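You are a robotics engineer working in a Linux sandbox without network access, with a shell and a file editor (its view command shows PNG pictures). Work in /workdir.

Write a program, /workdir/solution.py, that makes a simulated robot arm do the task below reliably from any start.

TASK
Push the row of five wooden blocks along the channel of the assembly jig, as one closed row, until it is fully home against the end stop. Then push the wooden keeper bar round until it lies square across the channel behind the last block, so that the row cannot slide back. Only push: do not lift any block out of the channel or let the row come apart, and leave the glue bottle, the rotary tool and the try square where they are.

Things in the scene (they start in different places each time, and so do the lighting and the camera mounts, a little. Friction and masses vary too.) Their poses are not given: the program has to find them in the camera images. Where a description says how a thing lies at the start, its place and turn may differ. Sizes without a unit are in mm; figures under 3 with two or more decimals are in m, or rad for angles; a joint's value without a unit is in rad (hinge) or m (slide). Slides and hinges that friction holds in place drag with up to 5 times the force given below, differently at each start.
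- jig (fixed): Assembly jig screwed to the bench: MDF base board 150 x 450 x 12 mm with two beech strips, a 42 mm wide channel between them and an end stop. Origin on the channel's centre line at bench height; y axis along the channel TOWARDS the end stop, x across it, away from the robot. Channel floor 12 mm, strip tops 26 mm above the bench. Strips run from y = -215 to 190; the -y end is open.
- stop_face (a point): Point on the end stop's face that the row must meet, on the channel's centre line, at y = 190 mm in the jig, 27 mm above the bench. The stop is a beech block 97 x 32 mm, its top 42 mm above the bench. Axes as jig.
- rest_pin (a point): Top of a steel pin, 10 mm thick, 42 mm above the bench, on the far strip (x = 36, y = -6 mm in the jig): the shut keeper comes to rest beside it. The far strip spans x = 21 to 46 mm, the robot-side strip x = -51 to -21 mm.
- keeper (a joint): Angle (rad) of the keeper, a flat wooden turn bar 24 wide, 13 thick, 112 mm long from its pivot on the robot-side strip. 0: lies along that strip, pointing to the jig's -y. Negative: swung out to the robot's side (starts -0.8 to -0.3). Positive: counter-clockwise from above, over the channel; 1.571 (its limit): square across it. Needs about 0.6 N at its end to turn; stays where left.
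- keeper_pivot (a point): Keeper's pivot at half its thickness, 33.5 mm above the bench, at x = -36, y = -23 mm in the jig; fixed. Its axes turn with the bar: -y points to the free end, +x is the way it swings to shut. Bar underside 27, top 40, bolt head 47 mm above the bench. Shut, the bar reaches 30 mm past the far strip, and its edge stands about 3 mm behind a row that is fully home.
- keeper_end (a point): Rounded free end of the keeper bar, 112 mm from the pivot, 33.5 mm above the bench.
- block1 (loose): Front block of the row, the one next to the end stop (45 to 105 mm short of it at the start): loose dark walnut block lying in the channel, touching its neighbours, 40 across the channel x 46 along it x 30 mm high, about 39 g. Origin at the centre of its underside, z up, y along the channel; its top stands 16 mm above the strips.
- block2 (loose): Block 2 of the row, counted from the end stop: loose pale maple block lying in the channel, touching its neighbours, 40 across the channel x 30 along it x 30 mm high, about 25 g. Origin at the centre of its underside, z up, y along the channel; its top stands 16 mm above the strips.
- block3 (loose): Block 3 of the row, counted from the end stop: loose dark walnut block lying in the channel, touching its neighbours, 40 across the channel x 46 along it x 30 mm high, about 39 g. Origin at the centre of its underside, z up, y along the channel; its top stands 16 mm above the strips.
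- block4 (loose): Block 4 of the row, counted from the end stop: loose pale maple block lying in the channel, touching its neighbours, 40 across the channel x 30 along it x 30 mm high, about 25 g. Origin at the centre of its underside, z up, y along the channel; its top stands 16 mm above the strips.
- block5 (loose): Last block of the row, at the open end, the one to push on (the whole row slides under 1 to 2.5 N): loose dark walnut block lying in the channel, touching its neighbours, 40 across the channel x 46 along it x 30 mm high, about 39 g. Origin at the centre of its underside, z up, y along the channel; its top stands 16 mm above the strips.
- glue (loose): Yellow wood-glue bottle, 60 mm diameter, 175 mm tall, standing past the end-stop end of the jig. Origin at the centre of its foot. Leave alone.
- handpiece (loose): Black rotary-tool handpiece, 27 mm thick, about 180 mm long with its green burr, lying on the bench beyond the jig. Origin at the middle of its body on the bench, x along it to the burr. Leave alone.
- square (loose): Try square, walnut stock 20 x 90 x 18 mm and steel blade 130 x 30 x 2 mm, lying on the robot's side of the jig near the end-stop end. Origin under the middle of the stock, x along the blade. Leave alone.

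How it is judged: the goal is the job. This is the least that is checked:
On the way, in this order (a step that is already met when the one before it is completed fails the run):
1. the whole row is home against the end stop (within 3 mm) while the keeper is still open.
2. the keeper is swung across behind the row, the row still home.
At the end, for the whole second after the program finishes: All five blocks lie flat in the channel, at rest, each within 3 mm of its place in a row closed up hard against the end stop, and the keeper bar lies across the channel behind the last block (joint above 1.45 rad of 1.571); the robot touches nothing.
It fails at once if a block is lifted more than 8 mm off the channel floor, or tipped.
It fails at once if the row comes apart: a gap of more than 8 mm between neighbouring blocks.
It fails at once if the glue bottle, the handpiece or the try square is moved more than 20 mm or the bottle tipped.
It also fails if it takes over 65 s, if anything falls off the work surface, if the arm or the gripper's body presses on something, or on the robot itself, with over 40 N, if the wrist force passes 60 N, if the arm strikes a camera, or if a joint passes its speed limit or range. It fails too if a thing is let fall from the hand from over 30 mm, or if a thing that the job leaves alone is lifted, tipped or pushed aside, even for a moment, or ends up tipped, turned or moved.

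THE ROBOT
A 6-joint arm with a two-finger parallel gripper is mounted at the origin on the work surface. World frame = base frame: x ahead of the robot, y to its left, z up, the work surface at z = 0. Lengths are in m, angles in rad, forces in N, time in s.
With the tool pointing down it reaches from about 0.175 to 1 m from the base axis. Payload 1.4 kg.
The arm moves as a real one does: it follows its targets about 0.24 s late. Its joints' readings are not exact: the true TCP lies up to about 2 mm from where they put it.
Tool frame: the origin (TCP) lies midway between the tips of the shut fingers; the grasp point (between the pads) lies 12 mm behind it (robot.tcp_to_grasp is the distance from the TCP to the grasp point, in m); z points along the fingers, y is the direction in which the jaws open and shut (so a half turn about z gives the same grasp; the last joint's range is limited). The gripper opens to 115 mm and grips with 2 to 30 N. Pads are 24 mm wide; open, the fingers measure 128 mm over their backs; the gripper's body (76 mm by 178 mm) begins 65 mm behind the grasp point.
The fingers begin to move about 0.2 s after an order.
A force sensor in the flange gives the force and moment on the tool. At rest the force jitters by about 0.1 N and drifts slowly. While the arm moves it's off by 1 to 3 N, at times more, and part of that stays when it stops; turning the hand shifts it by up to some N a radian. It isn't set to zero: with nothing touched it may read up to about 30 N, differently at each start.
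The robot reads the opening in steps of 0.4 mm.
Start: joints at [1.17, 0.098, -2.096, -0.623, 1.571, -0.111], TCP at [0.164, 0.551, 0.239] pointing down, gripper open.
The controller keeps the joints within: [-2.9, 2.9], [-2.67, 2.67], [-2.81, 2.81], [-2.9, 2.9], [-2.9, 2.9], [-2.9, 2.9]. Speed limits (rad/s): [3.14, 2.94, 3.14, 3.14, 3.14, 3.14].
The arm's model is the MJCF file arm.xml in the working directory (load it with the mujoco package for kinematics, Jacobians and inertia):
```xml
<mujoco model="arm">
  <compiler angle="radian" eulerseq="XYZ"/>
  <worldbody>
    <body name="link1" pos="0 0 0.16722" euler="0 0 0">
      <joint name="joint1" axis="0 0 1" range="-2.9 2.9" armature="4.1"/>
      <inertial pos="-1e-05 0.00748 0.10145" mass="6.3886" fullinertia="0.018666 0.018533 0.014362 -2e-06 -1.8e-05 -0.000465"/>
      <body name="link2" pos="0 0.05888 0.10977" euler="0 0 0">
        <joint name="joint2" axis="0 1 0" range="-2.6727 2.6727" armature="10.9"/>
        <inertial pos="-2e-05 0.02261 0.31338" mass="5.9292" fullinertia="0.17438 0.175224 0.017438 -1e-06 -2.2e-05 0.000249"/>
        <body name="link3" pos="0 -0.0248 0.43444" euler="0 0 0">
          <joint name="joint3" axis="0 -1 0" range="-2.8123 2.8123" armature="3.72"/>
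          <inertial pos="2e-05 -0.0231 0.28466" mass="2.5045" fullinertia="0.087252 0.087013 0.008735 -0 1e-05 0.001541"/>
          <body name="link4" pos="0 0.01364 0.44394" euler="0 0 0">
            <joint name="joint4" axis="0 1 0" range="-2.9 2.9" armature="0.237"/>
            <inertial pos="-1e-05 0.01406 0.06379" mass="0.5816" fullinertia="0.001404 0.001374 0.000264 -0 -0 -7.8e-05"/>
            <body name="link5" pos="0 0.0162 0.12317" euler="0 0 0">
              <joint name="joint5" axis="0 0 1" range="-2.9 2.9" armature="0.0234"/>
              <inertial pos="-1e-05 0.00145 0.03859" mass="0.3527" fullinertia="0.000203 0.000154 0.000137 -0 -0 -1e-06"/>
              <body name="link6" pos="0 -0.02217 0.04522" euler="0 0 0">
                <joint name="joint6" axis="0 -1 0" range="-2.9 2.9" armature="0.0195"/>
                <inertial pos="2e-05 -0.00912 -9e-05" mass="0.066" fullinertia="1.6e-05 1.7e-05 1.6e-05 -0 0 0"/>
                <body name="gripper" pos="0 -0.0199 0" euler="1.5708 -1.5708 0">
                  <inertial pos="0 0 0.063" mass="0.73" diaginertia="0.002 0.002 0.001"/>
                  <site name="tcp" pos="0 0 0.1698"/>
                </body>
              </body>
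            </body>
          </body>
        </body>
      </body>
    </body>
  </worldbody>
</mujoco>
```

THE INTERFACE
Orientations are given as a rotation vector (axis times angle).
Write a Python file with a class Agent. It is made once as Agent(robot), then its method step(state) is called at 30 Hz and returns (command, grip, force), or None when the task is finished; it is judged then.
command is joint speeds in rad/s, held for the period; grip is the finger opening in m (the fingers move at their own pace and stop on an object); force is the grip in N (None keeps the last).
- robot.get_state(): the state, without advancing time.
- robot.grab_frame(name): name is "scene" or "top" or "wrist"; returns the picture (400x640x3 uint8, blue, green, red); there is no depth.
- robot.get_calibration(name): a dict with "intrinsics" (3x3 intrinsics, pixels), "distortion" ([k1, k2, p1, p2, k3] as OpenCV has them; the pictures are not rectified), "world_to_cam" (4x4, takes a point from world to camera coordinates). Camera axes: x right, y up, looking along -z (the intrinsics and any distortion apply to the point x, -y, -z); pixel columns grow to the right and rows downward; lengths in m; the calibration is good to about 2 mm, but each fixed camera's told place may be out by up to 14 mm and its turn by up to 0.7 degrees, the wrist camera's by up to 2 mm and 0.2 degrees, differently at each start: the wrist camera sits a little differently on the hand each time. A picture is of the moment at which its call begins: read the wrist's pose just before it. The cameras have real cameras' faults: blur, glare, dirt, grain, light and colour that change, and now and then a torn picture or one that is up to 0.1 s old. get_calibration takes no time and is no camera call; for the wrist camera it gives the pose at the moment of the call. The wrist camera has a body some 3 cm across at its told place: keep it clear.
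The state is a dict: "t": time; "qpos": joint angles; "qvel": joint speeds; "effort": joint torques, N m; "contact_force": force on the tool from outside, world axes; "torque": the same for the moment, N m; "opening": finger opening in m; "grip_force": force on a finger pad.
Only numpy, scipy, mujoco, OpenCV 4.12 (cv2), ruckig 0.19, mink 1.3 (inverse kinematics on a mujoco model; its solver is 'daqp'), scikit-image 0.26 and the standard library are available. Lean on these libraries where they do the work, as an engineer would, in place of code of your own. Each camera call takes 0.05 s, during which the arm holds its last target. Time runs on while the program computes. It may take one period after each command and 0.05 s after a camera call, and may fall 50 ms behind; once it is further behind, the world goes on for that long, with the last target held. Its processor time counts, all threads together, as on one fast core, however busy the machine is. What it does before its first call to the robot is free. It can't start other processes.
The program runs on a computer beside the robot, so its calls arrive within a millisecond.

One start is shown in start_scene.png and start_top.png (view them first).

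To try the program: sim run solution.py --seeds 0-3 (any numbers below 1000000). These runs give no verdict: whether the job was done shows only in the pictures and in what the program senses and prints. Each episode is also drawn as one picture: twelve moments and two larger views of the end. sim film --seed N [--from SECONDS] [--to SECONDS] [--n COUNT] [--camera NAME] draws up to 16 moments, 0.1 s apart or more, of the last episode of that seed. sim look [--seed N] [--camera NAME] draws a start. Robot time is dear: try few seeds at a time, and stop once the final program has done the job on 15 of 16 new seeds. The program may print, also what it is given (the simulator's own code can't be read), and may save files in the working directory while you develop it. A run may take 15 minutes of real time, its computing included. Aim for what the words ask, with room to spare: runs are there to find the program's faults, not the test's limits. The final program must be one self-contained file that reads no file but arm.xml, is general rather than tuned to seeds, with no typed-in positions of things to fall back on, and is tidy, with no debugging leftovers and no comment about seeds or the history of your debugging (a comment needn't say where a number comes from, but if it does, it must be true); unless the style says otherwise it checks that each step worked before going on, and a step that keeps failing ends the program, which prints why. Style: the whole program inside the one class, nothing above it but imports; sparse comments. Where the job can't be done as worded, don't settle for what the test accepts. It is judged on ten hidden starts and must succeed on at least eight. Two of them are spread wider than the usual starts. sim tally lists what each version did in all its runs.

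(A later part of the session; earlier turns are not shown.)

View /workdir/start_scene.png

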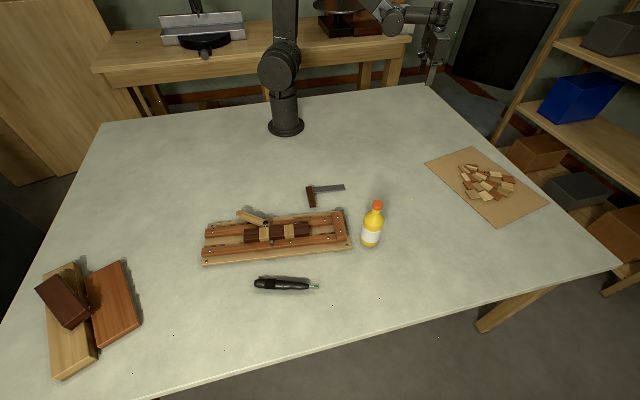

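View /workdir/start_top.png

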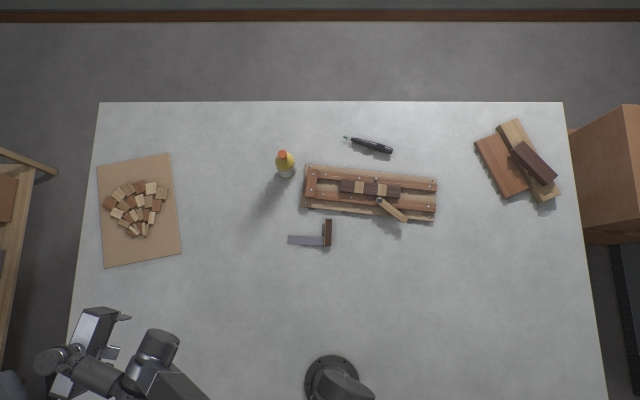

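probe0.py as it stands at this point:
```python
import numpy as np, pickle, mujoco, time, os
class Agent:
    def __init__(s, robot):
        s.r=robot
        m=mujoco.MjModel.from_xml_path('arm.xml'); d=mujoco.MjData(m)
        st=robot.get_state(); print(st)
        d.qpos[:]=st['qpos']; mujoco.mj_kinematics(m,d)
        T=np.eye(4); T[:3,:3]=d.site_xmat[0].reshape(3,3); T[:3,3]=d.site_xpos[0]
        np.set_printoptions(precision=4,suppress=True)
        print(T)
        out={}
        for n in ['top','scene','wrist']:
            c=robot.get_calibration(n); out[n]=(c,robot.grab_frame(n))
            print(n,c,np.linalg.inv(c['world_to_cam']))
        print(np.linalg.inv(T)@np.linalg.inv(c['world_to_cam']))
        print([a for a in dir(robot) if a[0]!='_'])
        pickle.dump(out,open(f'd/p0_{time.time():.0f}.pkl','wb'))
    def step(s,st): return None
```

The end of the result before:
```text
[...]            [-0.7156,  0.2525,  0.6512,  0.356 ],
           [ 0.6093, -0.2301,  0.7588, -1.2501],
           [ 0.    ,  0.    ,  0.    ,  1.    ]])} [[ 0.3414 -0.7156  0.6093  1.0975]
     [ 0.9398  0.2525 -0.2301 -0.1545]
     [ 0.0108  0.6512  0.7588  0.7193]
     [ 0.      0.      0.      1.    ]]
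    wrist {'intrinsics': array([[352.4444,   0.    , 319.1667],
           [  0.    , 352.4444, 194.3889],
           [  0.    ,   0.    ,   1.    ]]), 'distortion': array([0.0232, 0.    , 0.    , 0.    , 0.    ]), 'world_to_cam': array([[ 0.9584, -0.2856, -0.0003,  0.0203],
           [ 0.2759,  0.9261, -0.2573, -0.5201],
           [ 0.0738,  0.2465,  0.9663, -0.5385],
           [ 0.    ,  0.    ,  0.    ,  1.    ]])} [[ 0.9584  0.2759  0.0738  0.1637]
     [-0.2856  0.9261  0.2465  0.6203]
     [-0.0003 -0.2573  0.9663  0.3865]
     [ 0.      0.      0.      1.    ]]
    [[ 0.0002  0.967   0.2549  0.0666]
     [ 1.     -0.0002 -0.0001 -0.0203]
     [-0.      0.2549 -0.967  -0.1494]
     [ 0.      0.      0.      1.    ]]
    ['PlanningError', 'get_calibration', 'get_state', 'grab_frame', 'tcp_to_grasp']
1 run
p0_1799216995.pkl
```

```bash
cd /workdir; cat > base.py <<'E'
import cv2
import mink
import mujoco
import numpy as np
from ruckig import InputParameter, Ruckig, Trajectory


class Base:
    DT = 1 / 30

    def __init__(self, robot):
        cv2.setNumThreads(1)
        self.robot = robot
        self.model = mujoco.MjModel.from_xml_path("arm.xml")
        self.ik = mink.Configuration(self.model)
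        self.fk = mink.Configuration(self.model)
        self.task = mink.FrameTask("tcp", "site", 1.0, 1.0)
        self.state = robot.get_state()
        self.q = np.array(self.state["qpos"])
        self.target = self.tool_pose()
        self.grip = 0.0
        self.script = self.run()

    def step(self, state):
        self.state = state
        pose = next(self.script, None)
        if pose is None:
            return None
        self.target = np.array(pose)
        q = self.solve_ik(self.target)
        speed = np.clip((q - self.q) / self.DT, -2, 2)
        self.q = self.q + speed * self.DT
        return speed, self.grip, 20.0

    def tool_pose(self):
        self.fk.update(np.array(self.state["qpos"]))
        m = self.fk.get_transform_frame_to_world("tcp", "site").as_matrix()
        return np.array([*m[:3, 3], np.arctan2(m[1, 0], m[0, 0])])

    def solve_ik(self, pose):
        down = mink.SO3.from_z_radians(pose[3]) @ mink.SO3.from_x_radians(np.pi)
        self.task.set_target(mink.SE3.from_rotation_and_translation(down, pose[:3]))
        self.ik.update(self.q)
        for _ in range(3):
            self.ik.integrate_inplace(mink.solve_ik(self.ik, [self.task], 1.0, "daqp", 1e-6), 1.0)
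        return self.ik.q

    def move(self, goal, speed=0.35):
        start = self.target
        d = np.asarray(goal) - start
        length = max(np.linalg.norm(d[:3]), 0.3 * abs(d[3]), 1e-6)
        inp = InputParameter(1)
        inp.target_position = [length]
        inp.max_velocity, inp.max_acceleration, inp.max_jerk = [speed], [0.8], [5.0]
        tr = Trajectory(1)
        Ruckig(1).calculate(inp, tr)
        for t in np.arange(self.DT, tr.duration + self.DT, self.DT):
            yield start + d * tr.at_time(min(t, tr.duration))[0][0] / length

    def wait(self, s):
        for _ in range(round(s / self.DT)):
            yield self.target

    @staticmethod
    def project(cal, pts):
        m = np.asarray(cal["world_to_cam"])
        p = pts @ m[:3, :3].T + m[:3, 3]
        x, y = -p[..., 0] / p[..., 2], p[..., 1] / p[..., 2]
        k1, k2, p1, p2, k3 = cal["distortion"]
        r = x * x + y * y
        g = 1 + r * (k1 + r * (k2 + r * k3))
        x, y = x * g + 2 * p1 * x * y + p2 * (r + 2 * x * x), y * g + p1 * (r + 2 * y * y) + 2 * p2 * x * y
        k = cal["intrinsics"]
        return np.stack([k[0, 0] * x + k[0, 2], k[1, 1] * y + k[1, 2]], -1).astype(np.float32)

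    def find_jig(self, img, cal):
        res = 0.005
        xs, ys = np.arange(0.1, 1.1, res), np.arange(-0.8, 0.8, res)
        gx, gy = np.meshgrid(xs, ys, indexing="ij")
        uv = self.project(cal, np.stack([gx, gy, np.full_like(gx, 0.015)], -1))
        f = cv2.GaussianBlur(img.astype(np.float32), (0, 0), 1.0) + 5
        warm = cv2.remap(np.log(f[..., 2] / f[..., 0]), uv, None, cv2.INTER_LINEAR, borderMode=cv2.BORDER_REPLICATE)
        warm = np.clip((warm - np.median(warm) - 0.08) / 0.2, 0, 1).astype(np.float32)
        u, v = np.mgrid[-56:57, -56:57] * res
        best = (-1,)
        for a in np.radians(np.arange(-90, 90, 2.0)):
            out = np.maximum(abs(u * np.cos(a) + v * np.sin(a)) - 0.075, abs(v * np.cos(a) - u * np.sin(a)) - 0.225)
            inside, ring = out < 0, (out > 0.005) & (out < 0.04)
            s = cv2.filter2D(warm, -1, (inside / inside.sum() - ring / ring.sum()).astype(np.float32))
            i, j = np.unravel_index(s.argmax(), s.shape)
            best = max(best, (s[i, j], xs[i], ys[j], a))
        return best
E
cat > t0.py <<'E'
import pickle,glob,cv2,time,numpy as np
from base import Base
cal=pickle.load(open(glob.glob('d/p0*')[0],'rb'))['top'][0]
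b=Base.__new__(Base)
for i in [1,2,3,5,6,7,8,9,10]:
    t=time.process_time(); print(np.round(b.find_jig(cv2.imread(f'pics/look_{i}.png'),cal),3),time.process_time()-t)
E
python t0.py
(cat base.py; cat <<'E'

import pickle,time
class Agent(Base):
    def run(s):
        out={}
        def snap(k,n='wrist'):
            c=s.robot.get_calibration(n); out[k]=(s.robot.grab_frame(n),c)
        snap('top','top')
        sc,x,y,a=s.find_jig(*out['top']); out['coarse']=(x,y,a); print(sc,x,y,a)
        c,n=np.cos(a),np.sin(a)
        J=lambda u,v,z:[x+c*u-n*v,y+n*u+c*v,z,a]
        log=[]
        def lg(g):
            for p in g:
                log.append([s.state['t'],*s.target,*s.tool_pose(),*s.state['contact_force']]); yield p
        yield from lg(s.move(J(-0.085,-0.02,0.24)))
        yield from lg(s.move(J(-0.085,-0.02,0.20)))
        yield from lg(s.wait(.7))
        snap('w0');snap('w1');snap('scene','scene')
        yield from lg(s.move(J(-0.085,-0.06,0.10)))
        yield from lg(s.wait(.7))
        snap('w2');snap('scene2','scene')
        out['log']=np.array(log)
        pickle.dump(out,open(f'd/p1_{time.time():.0f}.pkl','wb'))
E
) > probe1.py; sim run probe1.py --seeds 1,6,9 || sim run probe1.py --seeds 7-9
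```

```text
[0.895 0.51  0.1   0.244] 0.36628362000000003
[ 0.946  0.555  0.    -0.314] 0.27147080999999984
[ 0.934  0.625 -0.11   0.   ] 0.26340388000000003
[ 0.921  0.565 -0.08  -0.384] 0.2625150300000001
[ 0.889  0.56   0.085 -0.175] 0.26355335999999996
[ 0.972  0.655  0.03  -0.14 ] 0.26395997000000015
[ 0.949  0.61   0.03  -0.314] 0.2656765499999998
[0.933 0.465 0.01  0.105] 0.2624103299999998
[0.843 0.49  0.045 0.14 ] 0.2667952800000002
seed 1: ran (7.02 s, 0.22 s of it while the program computed)
  peaks (forces smoothed over 0.04 s; joint_speed as a share of its limit): {'wrist_N': 0.6, 'joint_speed': 0.27}
  printed:
    0.89507097 0.5100000000000003 0.10000000000000075 0.24434609527920614
seed 6: ran (7.42 s, 0.23 s of it while the program computed)
  peaks (forces smoothed over 0.04 s; joint_speed as a share of its limit): {'wrist_N': 0.61, 'joint_speed': 0.24}
  printed:
    0.9640005 0.6650000000000005 0.005000000000000671 -0.06981317007977318
seed 9: ran (7.2 s, 0.23 s of it while the program computed)
  peaks (forces smoothed over 0.04 s; joint_speed as a share of its limit): {'wrist_N': 0.6, 'joint_speed': 0.28}
  printed:
    0.8529099 0.5150000000000003 0.030000000000000693 0.13962634015954636
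seed 1 drawn, picture: /workdir/pics/film_4_1.png
seed 6 drawn, picture: /workdir/pics/film_4_6.png
seed 9 drawn, picture: /workdir/pics/film_4_9.png
3 run
```

```bash
cd /workdir; python -c "
import pickle,glob,cv2,numpy as np
D=[pickle.load(open(f,'rb')) for f in sorted(glob.glob('d/p1*'))]
cv2.imwrite('m.png',np.vstack([np.hstack([d[k][0] for k in ['w0','w2','scene2']]) for d in D]))
np.set_printoptions(precision=4,suppress=True,linewidth=200)
print(D[0]['log'][::5])
"
```

View /workdir/m.png

View /workdir/pics/film_4_1.png

```text
[[ 0.      0.164   0.5503  0.2373  1.281   0.164   0.5503  0.2373  1.281  -4.3323 -2.8782 -5.9837]
 [ 0.45    0.1657  0.5468  0.2373  1.2738  0.164   0.5504  0.2374  1.281  -4.3689 -2.9074 -6.0744]
 [ 0.6167  0.1756  0.5265  0.2374  1.2317  0.1656  0.5479  0.2376  1.2748 -5.0377 -2.3979 -6.3662]
 [ 0.7833  0.1953  0.4863  0.2376  1.1487  0.1736  0.532   0.2379  1.2417 -5.4417 -1.602  -6.2593]
 [ 0.95    0.2205  0.4346  0.2379  1.0417  0.1906  0.4986  0.2386  1.1733 -4.1037 -2.4556 -6.5037]
 [ 1.1167  0.2461  0.3822  0.2381  0.9334  0.2139  0.4525  0.2396  1.0785 -4.5031 -3.7297 -5.6017]
 [ 1.2833  0.2717  0.3298  0.2384  0.825   0.2392  0.4015  0.2402  0.9729 -3.9138 -3.3822 -7.1599]
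 [ 1.45    0.2973  0.2774  0.2386  0.7166  0.2648  0.3495  0.2405  0.8654 -5.5979 -3.5851 -5.9488]
 [ 1.6167  0.3229  0.225   0.2389  0.6082  0.2904  0.2973  0.2407  0.7572 -5.8836 -5.2006 -6.4683]
 [ 1.7833  0.3485  0.1725  0.2392  0.4998  0.316   0.2452  0.2409  0.6487 -5.0547 -5.8842 -6.9894]
 [ 1.95    0.3741  0.1201  0.2394  0.3914  0.3415  0.1931  0.2411  0.5399 -6.1933 -6.6196 -7.3946]
 [ 2.1167  0.3996  0.0681  0.2397  0.2838  0.3662  0.1408  0.2409  0.431  -4.9987 -3.6343 -7.313 ]
 [ 2.2833  0.4202  0.0258  0.2399  0.1964  0.391   0.0893  0.2414  0.3234 -7.3051 -5.712  -5.6517]
 [ 2.45    0.4313  0.0032  0.24    0.1496  0.4123  0.0444  0.2414  0.2308 -6.2461 -4.5423 -5.384 ]
 [ 2.6167  0.4336 -0.0016  0.24    0.1396  0.4256  0.0149  0.241   0.171  -6.9203 -5.9849 -5.7153]
 [ 2.7833  0.4336 -0.0016  0.238   0.1396  0.4315  0.0028  0.2411  0.1478 -7.0906 -5.349  -6.2068]
 [ 2.95    0.4336 -0.0016  0.2222  0.1396  0.4341 -0.0001  0.2402  0.1428 -6.9076 -4.8872 -5.8356]
 [ 3.1167  0.4336 -0.0016  0.204   0.1396  0.4352 -0.0011  0.2291  0.1413 -7.3501 -5.8399 -5.4282]
 [ 3.2833  0.4336 -0.0016  0.2     0.1396  0.4338 -0.0012  0.2107  0.1406 -6.9636 -5.2277 -6.574 ]
 [ 3.45    0.4336 -0.0016  0.2     0.1396  0.434  -0.0015  0.2029  0.1401 -7.2858 -5.6797 -6.5672]
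 [ 3.6167  0.4336 -0.0016  0.2     0.1396  0.4348 -0.0017  0.2025  0.1398 -7.0308 -5.5414 -6.0537]
 [ 3.7833  0.4336 -0.0016  0.2     0.1396  0.4347 -0.0018  0.2019  0.1397 -6.8354 -5.5651 -6.5617]
 [ 3.95    0.4336 -0.0016  0.2     0.1396  0.4346 -0.0018  0.2014  0.1396 -6.957  -5.8087 -6.5202]
 [ 4.2667  0.4337 -0.0019  0.1992  0.1396  0.4345 -0.0018  0.2011  0.1396 -6.6819 -5.7611 -6.3495]
 [ 4.4333  0.4344 -0.0071  0.1863  0.1396  0.4349 -0.0022  0.2005  0.1399 -7.5701 -4.5864 -6.2597]
 [ 4.6     0.4361 -0.0195  0.1549  0.1396  0.4363 -0.0063  0.1916  0.1404 -7.1458 -5.0013 -5.5891]
 [ 4.7667  0.438  -0.0331  0.1206  0.1396  0.4381 -0.0162  0.1666  0.1403 -6.673  -6.8766 -5.7707]
 [ 4.9333  0.439  -0.0403  0.1023  0.1396  0.4389 -0.0283  0.1336  0.1393 -8.0678 -5.1635 -6.3294]
 [ 5.1     0.4392 -0.0412  0.1     0.1396  0.4385 -0.0369  0.1095  0.1384 -6.672  -5.4275 -6.251 ]
 [ 5.2667  0.4392 -0.0412  0.1     0.1396  0.4393 -0.0403  0.1023  0.1388 -7.4898 -5.5782 -6.5002]
 [ 5.4333  0.4392 -0.0412  0.1     0.1396  0.4408 -0.0412  0.1028  0.1397 -6.9644 -5.5067 -6.7479]
 [ 5.6     0.4392 -0.0412  0.1     0.1396  0.4406 -0.0414  0.102   0.14   -7.3388 -5.3169 -6.1561]
 [ 5.7667  0.4392 -0.0412  0.1     0.1396  0.4404 -0.0415  0.1013  0.1398 -6.7357 -5.4039 -5.9434]]
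```

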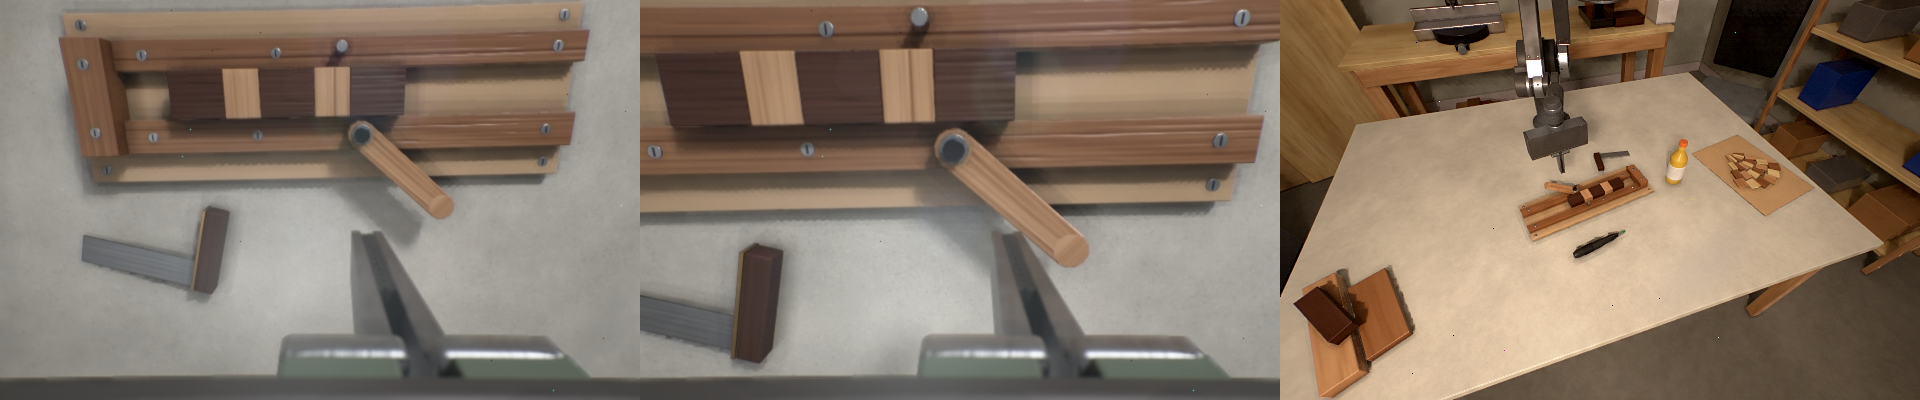

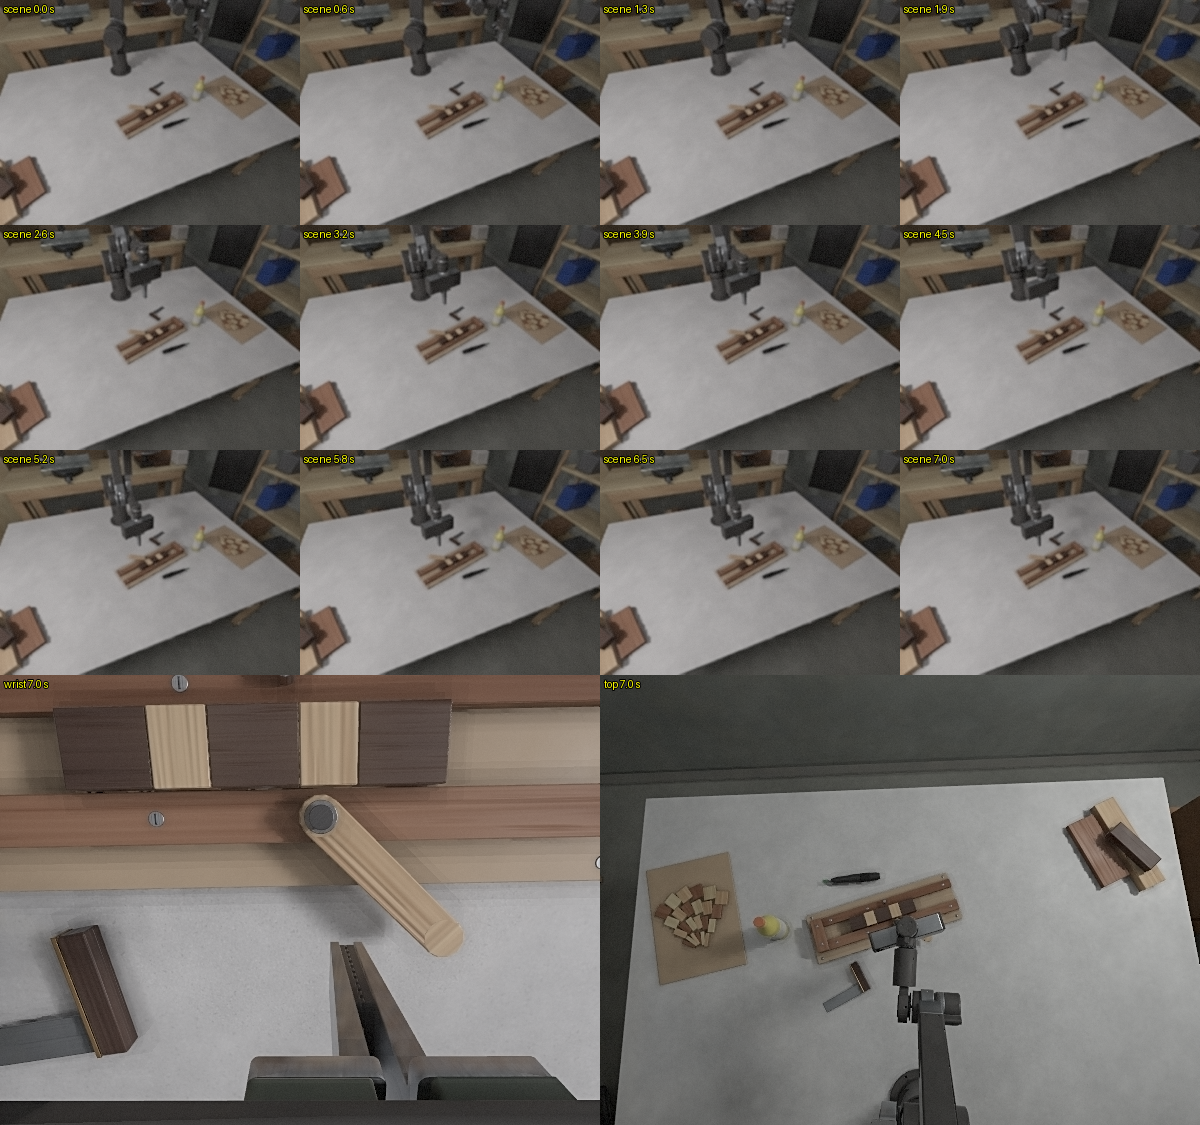

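```bash
cd /workdir; ls d; cat > t1.py <<'E'
import pickle,glob,cv2,numpy as np
from base import Base
d=pickle.load(open(glob.glob('d/p1*')[0],'rb'))
x,y,a=d['coarse']
def ortho(k,z):
    u,v=np.meshgrid(np.arange(.1,-.14,-.0004),np.arange(.28,-.28,-.0004),indexing='ij')
    P=np.stack([x+u*np.cos(a)-v*np.sin(a),y+u*np.sin(a)+v*np.cos(a),u*0+z],-1)
    return cv2.remap(d[k][0],Base.project(d[k][1],P),None,cv2.INTER_CUBIC)
cv2.imwrite('m.png',np.vstack([ortho('w0',.026),ortho('w2',.026)]))
E
python t1.py
```

View /workdir/m.png

```text
p0_1799216995.pkl
p1_1799217074.pkl
```

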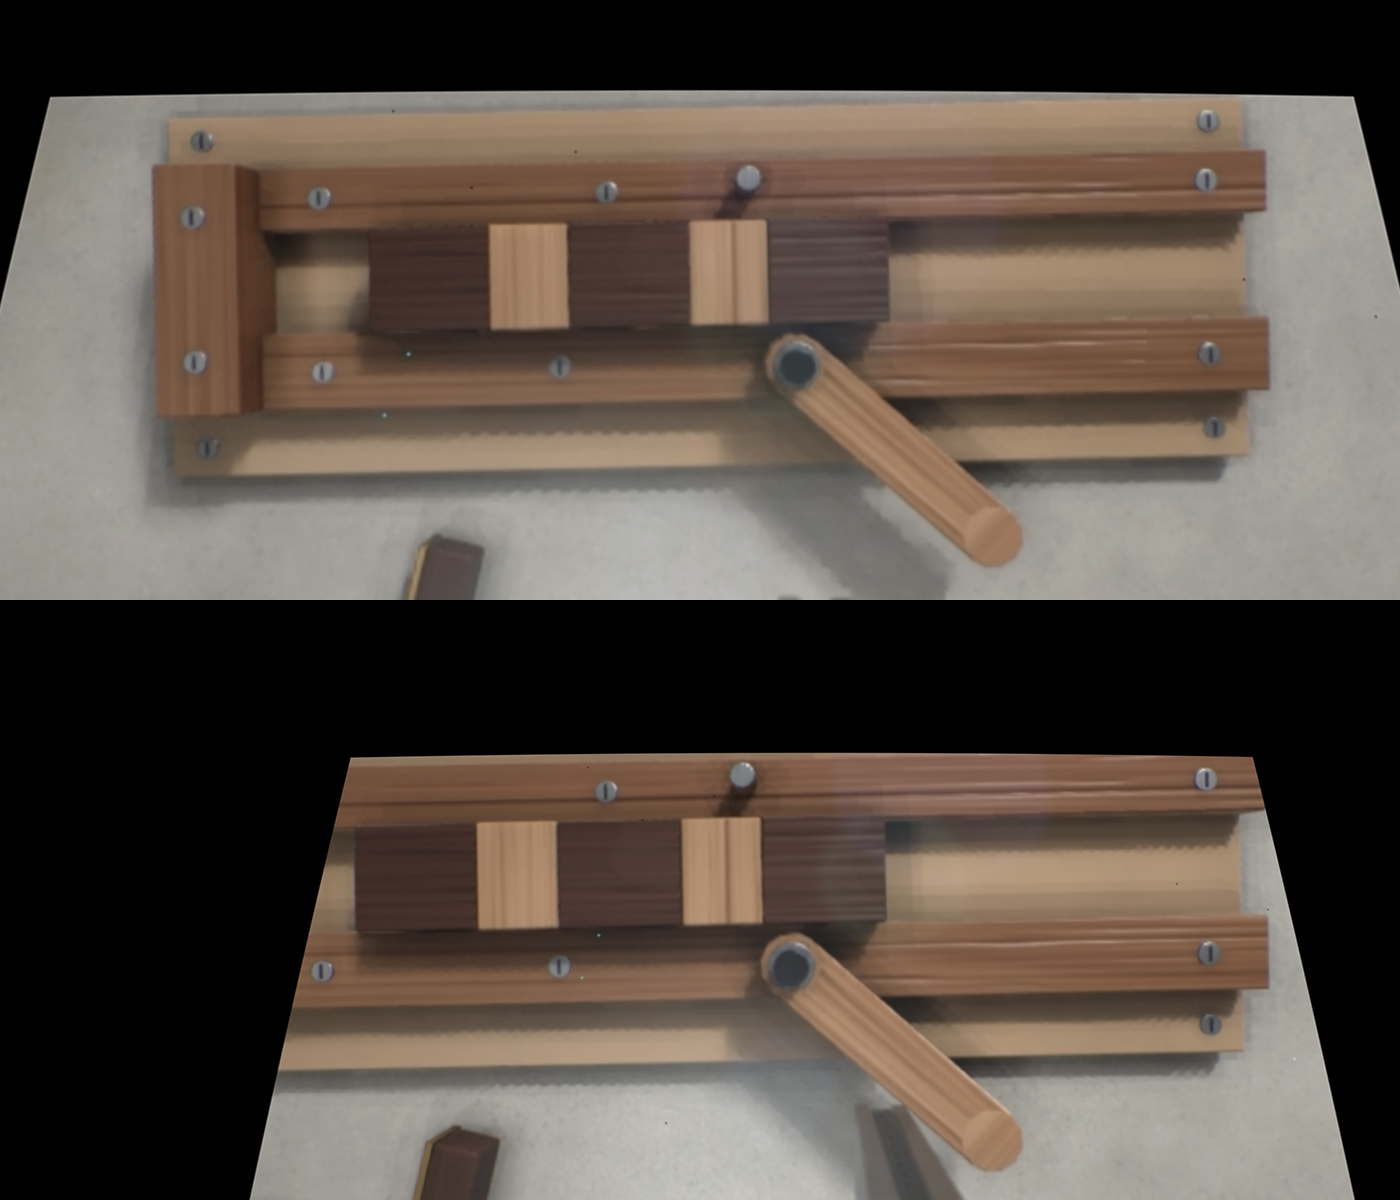

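```bash
cd /workdir; cat > solution.py <<'E'
from collections import deque

import cv2
import mink
import mujoco
import numpy as np
from ruckig import InputParameter, Ruckig, Trajectory
from scipy.ndimage import map_coordinates
from scipy.optimize import minimize


class Agent:
    """Pushes the row home with the shut fingers, then sweeps the keeper across behind it.

    A jig pose is (x, y, yaw) and a tool pose is (x, y, z, yaw, lean), both in the world.
    Motions are generators that yield one tool pose per control period.
    """

    DT = 1 / 30
    ATTEMPTS = 3

    # The jig, in its own frame.
    FLOOR, STRIP_TOP, BAR_TOP, BLOCK_TOP, BOLT_TOP = 0.012, 0.026, 0.040, 0.042, 0.047
    OPEN_END, STOP_FACE, STOP_BACK = -0.215, 0.190, 0.222
    NEAR_STRIP, FAR_STRIP = (-0.051, -0.021), (0.021, 0.046)
    PIVOT, PIN = np.array([-0.036, -0.023]), np.array([0.036, -0.006])
    BLOCKS = (0.046, 0.030, 0.046, 0.030, 0.046)
    HOME = STOP_FACE - sum(BLOCKS)
    BAR_HALF, SHUT = 0.012, np.pi / 2

    TIP_HALF = 0.0065
    TRAVEL_Z, VIEW_Z, HOVER_Z, ROW_Z, BAR_Z = 0.25, 0.21, 0.065, 0.022, 0.032
    LEAN = 0.14
    SWEEP_RADIUS = 0.085
    JAM_FORCE, SEAT_FORCE = 14.0, 6.0
    HOME_TOL, SHUT_TOL = 0.002, 0.05

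    class Failure(Exception):
        pass

    def __init__(self, robot):
        cv2.setNumThreads(1)
        model = mujoco.MjModel.from_xml_path("arm.xml")
        self.arm = mink.Configuration(model)
        self.task = mink.FrameTask("tcp", "site", position_cost=1.0, orientation_cost=1.0)
        self.limits = [mink.ConfigurationLimit(model)]
        self.robot = robot
        self.state = robot.get_state()
        self.q = np.array(self.state["qpos"])
        self.arm.update(self.q)
        tcp = self.arm.get_transform_frame_to_world("tcp", "site").as_matrix()
        self.target = np.array([*tcp[:3, 3], np.arctan2(tcp[1, 0], tcp[0, 0]), 0.0])
        self.forces = deque(maxlen=6)
        self.jig = self.row_back = self.keeper = None
        self.script = self.job()

    def step(self, state):
        self.state = state
        self.forces.append(np.array(state["contact_force"]))
        try:
            self.target = next(self.script)
        except StopIteration:
            return None
        except self.Failure as why:
            print(f"Giving up: {why}.")
            return None
        speeds = np.clip((self.solve_ik(self.target) - self.q) / self.DT, -2.0, 2.0)
        self.q = self.q + speeds * self.DT
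        return speeds, 0.0, 20.0

    # The job

    def job(self):
        self.jig = self.find_jig()
        yield from self.move([*self.target[:2], self.TRAVEL_Z, *self.target[3:]])
        yield from self.move(self.view_pose(self.TRAVEL_Z))
        yield from self.survey()
        yield from self.survey()
        if self.state["opening"] > 0.004:
            raise self.Failure("the fingers did not shut")
        yield from self.until(self.row_home, self.push_row, "the row will not go home")
        yield from self.until(self.keeper_shut, self.push_keeper, "the keeper will not shut")
        if not self.row_home():
            raise self.Failure("the row is no longer home")
        print("Done: the row is home and the keeper is shut.")

    def row_home(self):
        return abs(self.HOME - self.row_back) < self.HOME_TOL

    def keeper_shut(self):
        return self.keeper > self.SHUT - self.SHUT_TOL

    def until(self, done, action, complaint):
        for _ in range(self.ATTEMPTS):
            yield from action()
            yield from self.survey()
            if done():
                return
        raise self.Failure(f"{complaint} ({self.report()})")

    def report(self):
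        return f"row {1000 * (self.HOME - self.row_back):.1f} mm short, keeper at {self.keeper:.2f} rad"

    def push_row(self):
        if self.keeper > 0.0:
            raise self.Failure("the keeper is in the way of the row")

        # The hand leans back so that the tip, not the tapered finger, meets the block, low down.
        def pose(y, z=self.ROW_Z):
            return self.tool_pose(0.0, y - self.TIP_HALF, z, self.LEAN)

        start = self.row_back - 0.015
        yield from self.move(pose(start, self.HOVER_Z))
        if (yield from self.lower(pose(start))):
            slide = self.move(pose(self.HOME - 0.007), 0.035)
            if not (yield from self.guarded(slide, self.JAM_FORCE)):
                yield from self.seat(pose(self.HOME + 0.007))
            yield from self.back_off()
        yield from self.rise()

    def push_keeper(self):
        radius = self.SWEEP_RADIUS

        def pose(angle, z=self.BAR_Z):
            return self.tool_pose(*(self.PIVOT + radius * self.bar_axes(angle)[0]), z)

        def lag(clearance):
            return np.arcsin((self.BAR_HALF + self.TIP_HALF + clearance) / radius)

        start, end = self.keeper - lag(0.018), self.SHUT - lag(0.007)
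        yield from self.move(pose(start, self.HOVER_Z))
        if (yield from self.lower(pose(start))):
            sweep = (pose(start + s * (end - start)) for s in self.ramp(radius * (end - start), 0.05))
            if not (yield from self.guarded(sweep, self.JAM_FORCE)):
                yield from self.seat(self.target + self.along_channel(0.013))
            yield from self.back_off()
        yield from self.rise()

    def survey(self):
        """Measures the jig, the row and the keeper from above with the wrist camera."""
        for shift in (0.0, 0.03, -0.03, 0.0):
            yield from self.move(self.view_pose(self.VIEW_Z) + self.along_channel(shift))
            yield from self.hold(0.7)
            view = self.look("wrist")
            jig, jig_match = self.fit_jig(view, self.jig)
            row_back, row_match = self.fit_row(view, jig)
            keeper, keeper_match = self.fit_keeper(view, jig)
            if jig_match > 0.6:
                self.jig = jig
                if min(row_match, keeper_match) > 0.6:
                    self.row_back, self.keeper = row_back, keeper
                    print(f"{self.state['t']:.1f} s: {self.report()}")
                    return
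        raise self.Failure("the wrist camera cannot make out the jig, the row and the keeper")

    # Motion

    def tool_pose(self, x, y, z, lean=0.0):
        return np.array([*self.to_world(self.jig, np.array([x, y, z])), self.jig[2], lean])

    def view_pose(self, z):
        return self.tool_pose(-0.065, -0.015, z)

    def along_channel(self, distance):
        return self.tool_pose(0.0, distance, 0.0) - self.tool_pose(0.0, 0.0, 0.0)

    def solve_ik(self, pose):
        turn = mink.SO3.from_z_radians(pose[3]) @ mink.SO3.from_x_radians(np.pi + pose[4])
        self.task.set_target(mink.SE3.from_rotation_and_translation(turn, pose[:3]))
        self.arm.update(self.q)
        for _ in range(3):
            change = mink.solve_ik(self.arm, [self.task], 1.0, "daqp", 1e-6, limits=self.limits)
            self.arm.integrate_inplace(change, 1.0)
        if np.linalg.norm(self.task.compute_error(self.arm)) > 0.005:
            raise self.Failure("the jig is out of reach")
        return self.arm.q

    def ramp(self, length, speed):
        """Yields the share of a path covered at each period, from rest to rest."""
        length = max(length, 1e-6)
        request, profile = InputParameter(1), Trajectory(1)
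        request.target_position = [length]
        request.max_velocity, request.max_acceleration, request.max_jerk = [speed], [0.8], [5.0]
        Ruckig(1).calculate(request, profile)
        for t in np.arange(self.DT, profile.duration + self.DT, self.DT):
            yield profile.at_time(min(t, profile.duration))[0][0] / length

    def move(self, goal, speed=0.35):
        start, change = self.target, np.asarray(goal) - self.target
        length = max(np.linalg.norm(change[:3]), 0.3 * np.linalg.norm(change[3:]))
        for share in self.ramp(length, speed):
            yield start + share * change

    def hold(self, seconds):
        for _ in range(round(seconds / self.DT)):
            yield self.target

    def guarded(self, motion, limit):
        """Runs a motion from rest; stops it and returns True if the force changes by over limit."""
        yield from self.hold(0.5)
        zero = np.mean(self.forces, axis=0)
        for pose in motion:
            if np.linalg.norm((self.forces[-1] + self.forces[-2]) / 2 - zero) > limit:
                return True
            yield pose
        return False

    def lower(self, goal):
        """Returns True if the fingers got down without landing on anything."""
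        return not (yield from self.guarded(self.move(goal, 0.035), self.JAM_FORCE))

    def seat(self, furthest):
        yield from self.guarded(self.move(furthest, 0.005), self.SEAT_FORCE)

    def back_off(self):
        yield from self.move(self.target - self.along_channel(0.012), 0.03)
        yield from self.hold(0.2)

    def rise(self):
        yield from self.move([*self.target[:2], self.HOVER_Z + 0.01, *self.target[3:]], 0.15)

    # Vision

    def look(self, camera):
        """Returns the calibration and two log images: warmth (red over blue) and brightness."""
        calibration = self.robot.get_calibration(camera)
        frames = [self.robot.grab_frame(camera) for _ in range(3)]
        image = cv2.GaussianBlur(np.median(frames, axis=0).astype(np.float32), (0, 0), 0.8) + 5.0
        return calibration, np.log(image[..., 2] / image[..., 0]), np.log(image.mean(axis=2))

    @staticmethod
    def to_world(jig, points):
        c, s = np.cos(jig[2]), np.sin(jig[2])
        return points @ np.array([[c, s, 0], [-s, c, 0], [0, 0, 1]]) + [jig[0], jig[1], 0]

    @staticmethod
    def sample(view, points):
        """Returns the warmth and the brightness seen at world points."""
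        calibration, *images = view
        pose, lens = np.asarray(calibration["world_to_cam"]), np.asarray(calibration["intrinsics"])
        k1, k2, p1, p2, k3 = calibration["distortion"]
        p = points @ pose[:3, :3].T + pose[:3, 3]
        x, y = -p[..., 0] / p[..., 2], p[..., 1] / p[..., 2]
        r = x * x + y * y
        radial = 1 + r * (k1 + r * (k2 + r * k3))
        col = lens[0, 0] * (x * radial + 2 * p1 * x * y + p2 * (r + 2 * x * x)) + lens[0, 2]
        row = lens[1, 1] * (y * radial + 2 * p2 * x * y + p1 * (r + 2 * y * y)) + lens[1, 2]
        return np.array([map_coordinates(im, [row, col], order=1, mode="nearest") for im in images])

    def find_jig(self):
        """Rough jig pose from the top camera: a board-sized patch of wood with bare bench round it."""
        cell = 0.005
        x, y = np.mgrid[0.1:1.1:cell, -0.8:0.8:cell]
        u, v = np.mgrid[-56:57, -56:57] * cell
        for _ in range(self.ATTEMPTS):
            warmth = self.sample(self.look("top"), np.stack([x, y, np.full_like(x, self.FLOOR)], -1))[0]
            wood = np.clip((warmth - np.median(warmth) - 0.08) / 0.2, 0, 1)
            found = []
            for yaw in np.radians(np.arange(-90, 90, 2)):
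                c, s = np.cos(yaw), np.sin(yaw)
                outside = np.maximum(abs(c * u + s * v) - 0.075, abs(c * v - s * u) - 0.225)
                board, rim = outside < 0, (outside > cell) & (outside < 0.04)
                match = cv2.filter2D(wood, -1, board / board.sum() - rim / rim.sum())
                found.append((match.max(), x.flat[match.argmax()], y.flat[match.argmax()], yaw))
            match, *jig = max(found)
            if match > 0.5:
                return np.array(jig)
        raise self.Failure("the top camera cannot find the jig")

    @staticmethod
    def probes(points, z, normals):
        """Pairs of points astride an edge, shaped (2, n, 3); the normals point to the first of each."""
        pairs = np.array([points + 0.0015 * np.asarray(normals), points - 0.0015 * np.asarray(normals)])
        return np.concatenate([pairs, np.full((*pairs.shape[:2], 1), z)], axis=2)

    def line(self, a, b, z, normal, count):
        return self.probes(np.linspace(a, b, count), z, normal)

    def ring(self, centre, radius, z):
        angles = np.linspace(0, 2 * np.pi, 16, endpoint=False)
        normals = np.stack([np.cos(angles), np.sin(angles)], -1)
        return self.probes(centre + radius * normals, z, normals)

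    def contrast(self, view, jig, probes):
        """Steps in warmth and in brightness across each probe."""
        values = self.sample(view, self.to_world(jig, probes))
        return values[:, 0] - values[:, 1]

    def fit_jig(self, view, guess):
        """Aligns the edges where the beech is warmer than what lies beside it."""
        (near_out, near_in), (far_in, far_out) = self.NEAR_STRIP, self.FAR_STRIP
        y0, y1, y2 = self.OPEN_END + 0.005, self.STOP_FACE - 0.005, self.STOP_BACK
        sides = np.concatenate([
            self.line((near_out, y0), (near_out, y1), self.STRIP_TOP, (1, 0), 60),
            self.line((far_out, y0), (far_out, y1), self.STRIP_TOP, (-1, 0), 60),
            self.line((near_in, y0), (near_in, y0 + 0.08), self.FLOOR, (-1, 0), 12),
            self.line((far_in, y0), (far_in, y0 + 0.08), self.FLOOR, (1, 0), 12),
        ], axis=1)
        ends = np.concatenate([
            *(self.line((a + 0.003, self.OPEN_END), (b - 0.003, self.OPEN_END), self.STRIP_TOP, (0, 1), 12)
              for a, b in (self.NEAR_STRIP, self.FAR_STRIP)),
            self.line((near_out + 0.003, y2), (far_out - 0.003, y2), self.BLOCK_TOP, (0, -1), 24),
            self.ring(self.PIVOT, 0.0085, self.BOLT_TOP),
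            self.ring(self.PIN, 0.005, self.BLOCK_TOP),
        ], axis=1)
        edges = np.concatenate([sides, ends], axis=1)

        def shifted(dx, dy, turn):
            return np.array([*self.to_world(guess, np.array([dx, dy, 0.0]))[:2], guess[2] + turn])

        def score(offset, probes, scale=0.15):
            return np.tanh(self.contrast(view, shifted(*offset), probes)[0] / scale).mean()

        shifts = np.arange(-0.05, 0.05, 0.0015)
        across = [(dx, 0.0, turn) for dx in shifts for turn in np.arange(-0.08, 0.081, 0.008)]
        dx, _, turn = max(across, key=lambda offset: score(offset, sides))
        rough = np.array(max(((dx, dy, turn) for dy in shifts), key=lambda offset: score(offset, ends)))
        simplex = rough + np.vstack([np.zeros(3), np.diag([0.001, 0.001, 0.005])])
        best = minimize(lambda offset: -score(offset, edges, 0.4), rough, method="Nelder-Mead",
                        options={"initial_simplex": simplex, "xatol": 5e-5, "maxfev": 200}).x
        return shifted(*best), min(score(best, sides, 0.05), score(best, ends, 0.05))

    def fit_row(self, view, jig):
        """Finds the y of the row's back face from the joints between dark and pale blocks."""
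        joints = np.concatenate([
            self.line((-0.016, y), (0.016, y), self.BLOCK_TOP, (0, (-1) ** i), 12)
            for i, y in enumerate(np.cumsum(self.BLOCKS)[:-1])
        ], axis=1)
        backs = np.arange(self.OPEN_END, self.HOME + 0.01, 0.00025)
        steps = self.contrast(view, jig, joints[:, None] + backs[:, None, None] * [0, 1, 0])[1]
        best = np.tanh(steps).mean(axis=1).argmax()
        return backs[best], np.tanh(steps[best] / 0.15).mean()

    @staticmethod
    def bar_axes(angle):
        """Directions along the keeper and towards its shutting side."""
        return np.array([np.sin(angle), -np.cos(angle)]), np.array([np.cos(angle), np.sin(angle)])

    def fit_keeper(self, view, jig):
        """Finds the angle at which both of the bar's edges stand out, warmer or brighter."""
        def score(angle, scale):
            along, across = self.bar_axes(angle)
            sides = []
            for outward in (across, -across):
                root = self.PIVOT + self.BAR_HALF * outward
                edge = self.line(root + 0.02 * along, root + 0.1 * along, self.BAR_TOP, -outward, 30)
                warmer, brighter = self.contrast(view, jig, edge)
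                sides.append(np.tanh(np.maximum(warmer, brighter / 2).clip(0) / scale).mean())
            return np.sqrt(sides[0] * sides[1])

        angle = max(np.arange(-1.4, self.SHUT + 0.1, 0.006), key=lambda a: score(a, 0.15))
        return angle, score(angle, 0.05)
E
cat > mkdev.sh <<'E'
(sed 's/^class Agent:/class Core:/' solution.py; cat <<'F'

import pickle
class Agent(Core):
    def __init__(s,r):
        s.out={'views':[],'log':[],'ev':[]}
        s.fk=mink.Configuration(mujoco.MjModel.from_xml_path('arm.xml'))
        super().__init__(r)
    def look(s,cam):
        fr=[]; rb=s.robot
        class P:
            get_calibration=rb.get_calibration
            def grab_frame(_,n): fr.append(rb.grab_frame(n)); return fr[-1]
        s.robot=P(); v=super().look(cam); s.robot=rb
        s.out['views'].append((cam,v[0],fr,s.jig)); return v
    def fit_jig(s,*a):
        r=super().fit_jig(*a); print('   jig',np.round(r[0],4),round(r[1],2),end=''); return r
    def fit_row(s,*a):
        r=super().fit_row(*a); print(' row %.2f'%r[1],end=''); return r
    def fit_keeper(s,*a):
        r=super().fit_keeper(*a); print(' keeper %.3f %.2f '%r,end=''); return r
    def guarded(s,m,l):
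        t0=s.state['t']; r=yield from super().guarded(m,l)
        s.out['ev'].append((t0,s.state['t'],l,r))
        if r or l<10: print('   guard',l,r,'t %.1f'%s.state['t'],np.round(1000*np.array(s.out['log'][-1][4:7]),1))
        return r
    def step(s,st):
        if s.jig is not None:
            s.fk.update(np.array(st['qpos'])); p=s.fk.get_transform_frame_to_world('tcp','site').translation()
            inv=lambda p:s.to_world([0,0,-s.jig[2]],p-[*s.jig[:2],0])
            s.out['log'].append([st['t'],*inv(s.target[:3]),*inv(p),*s.to_world([0,0,-s.jig[2]],np.array(st['contact_force']))])
        r=super().step(st)
        if r is None:
            n='d/r_%04d.pkl'%(int(s.out['views'][0][2][0].sum())%10000); print(n)
            pickle.dump(s.out,open(n,'wb'))
        return r
F
) > dev.py
E
sh mkdev.sh
cat > t2.py <<'E'
import pickle,glob,cv2,numpy as np,time
from solution import Agent
d=pickle.load(open(glob.glob('d/p1*')[0],'rb'))
a=Agent.__new__(Agent)
class R:
    def get_calibration(s,n): return d[s.k][1]
    def grab_frame(s,n): return d[s.k][0]
a.robot=R(); a.robot.k='top'; g=a.find_jig(); print(g)
for k in ['w0','w1','w2']:
    t=time.process_time(); a.robot.k=k; v=a.look('wrist'); j,m=a.fit_jig(v,g); print(j,m,a.fit_row(v,j),a.fit_keeper(v,j),time.process_time()-t)
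E
python t2.py
```

```text
[0.515      0.03       0.13962634]
[0.5067932  0.01622765 0.15751859] 0.9022274 (np.float64(-0.05924999999999986), np.float32(0.99924356)) (np.float64(-0.7159999999999993), np.float32(0.99398047)) 0.23399610999999987
[0.50678596 0.01621444 0.15751896] 0.9049105 (np.float64(-0.05924999999999986), np.float32(0.9992213)) (np.float64(-0.7159999999999993), np.float32(0.992723)) 0.23172904000000005
[0.50735021 0.01668148 0.16030475] 0.55201423 (np.float64(-0.05974999999999986), np.float32(0.9998226)) (np.float64(-0.7219999999999993), np.float32(0.9969973)) 0.23640081000000013
```

```bash
cd /workdir; sim run dev.py --seeds 1; cat > pl.py <<'E'
import pickle,sys,numpy as np
d=pickle.load(open(sys.argv[1],'rb')); L=np.array(d['log']); L[:,1:7]*=1000
np.set_printoptions(precision=1,suppress=True,linewidth=200,threshold=100000)
print(d['ev']); print(L[L[:,6]<60][::int(sys.argv[2])])
E
python pl.py $(ls -t d/r_*|head -1) 4
```

```text
seed 1: stopped at 0.00 s: the program stopped with an error, or used up its computing time (0.0 s)
  peaks (forces smoothed over 0.04 s; joint_speed as a share of its limit): {'wrist_N': 0.0, 'joint_speed': 0.0}
  printed:
    Traceback (most recent call last):
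      File "/workdir/dev.py", line 383, in step
        r=super().step(st)
      File "/workdir/dev.py", line 61, in step
        self.target = next(self.script)
                      ~~~~^^^^^^^^^^^^^
      File "/workdir/dev.py", line 74, in job
        self.jig = self.find_jig()
                   ~~~~~~~~~~~~~^^
      File "/workdir/dev.py", line 256, in find_jig
        warmth = self.sample(self.look("top"), np.stack([x, y, np.full_like(x, self.FLOOR)], -1))[0]
                             ~~~~~~~~~^^^^^^^
      File "/workdir/dev.py", line 365, in look
        s.robot=P(); v=super().look(cam); s.robot=rb
                       ~~~~~~~~~~~~^^^^^
      File "/workdir/dev.py", line 226, in look
        calibration = self.robot.get_calibration(camera)
    TypeError: make.<locals>.<lambda>() takes 1 positional argument but 2 were given
1 run
ls: cannot access 'd/r_*': No such file or directory
Traceback (most recent call last):
  File "/workdir/pl.py", line 2, in <module>
    d=pickle.load(open(sys.argv[1],'rb')); L=np.array(d['log']); L[:,1:7]*=1000
                  ~~~~^^^^^^^^^^^^^^^^^^
FileNotFoundError: [Errno 2] No such file or directory: '4'
```

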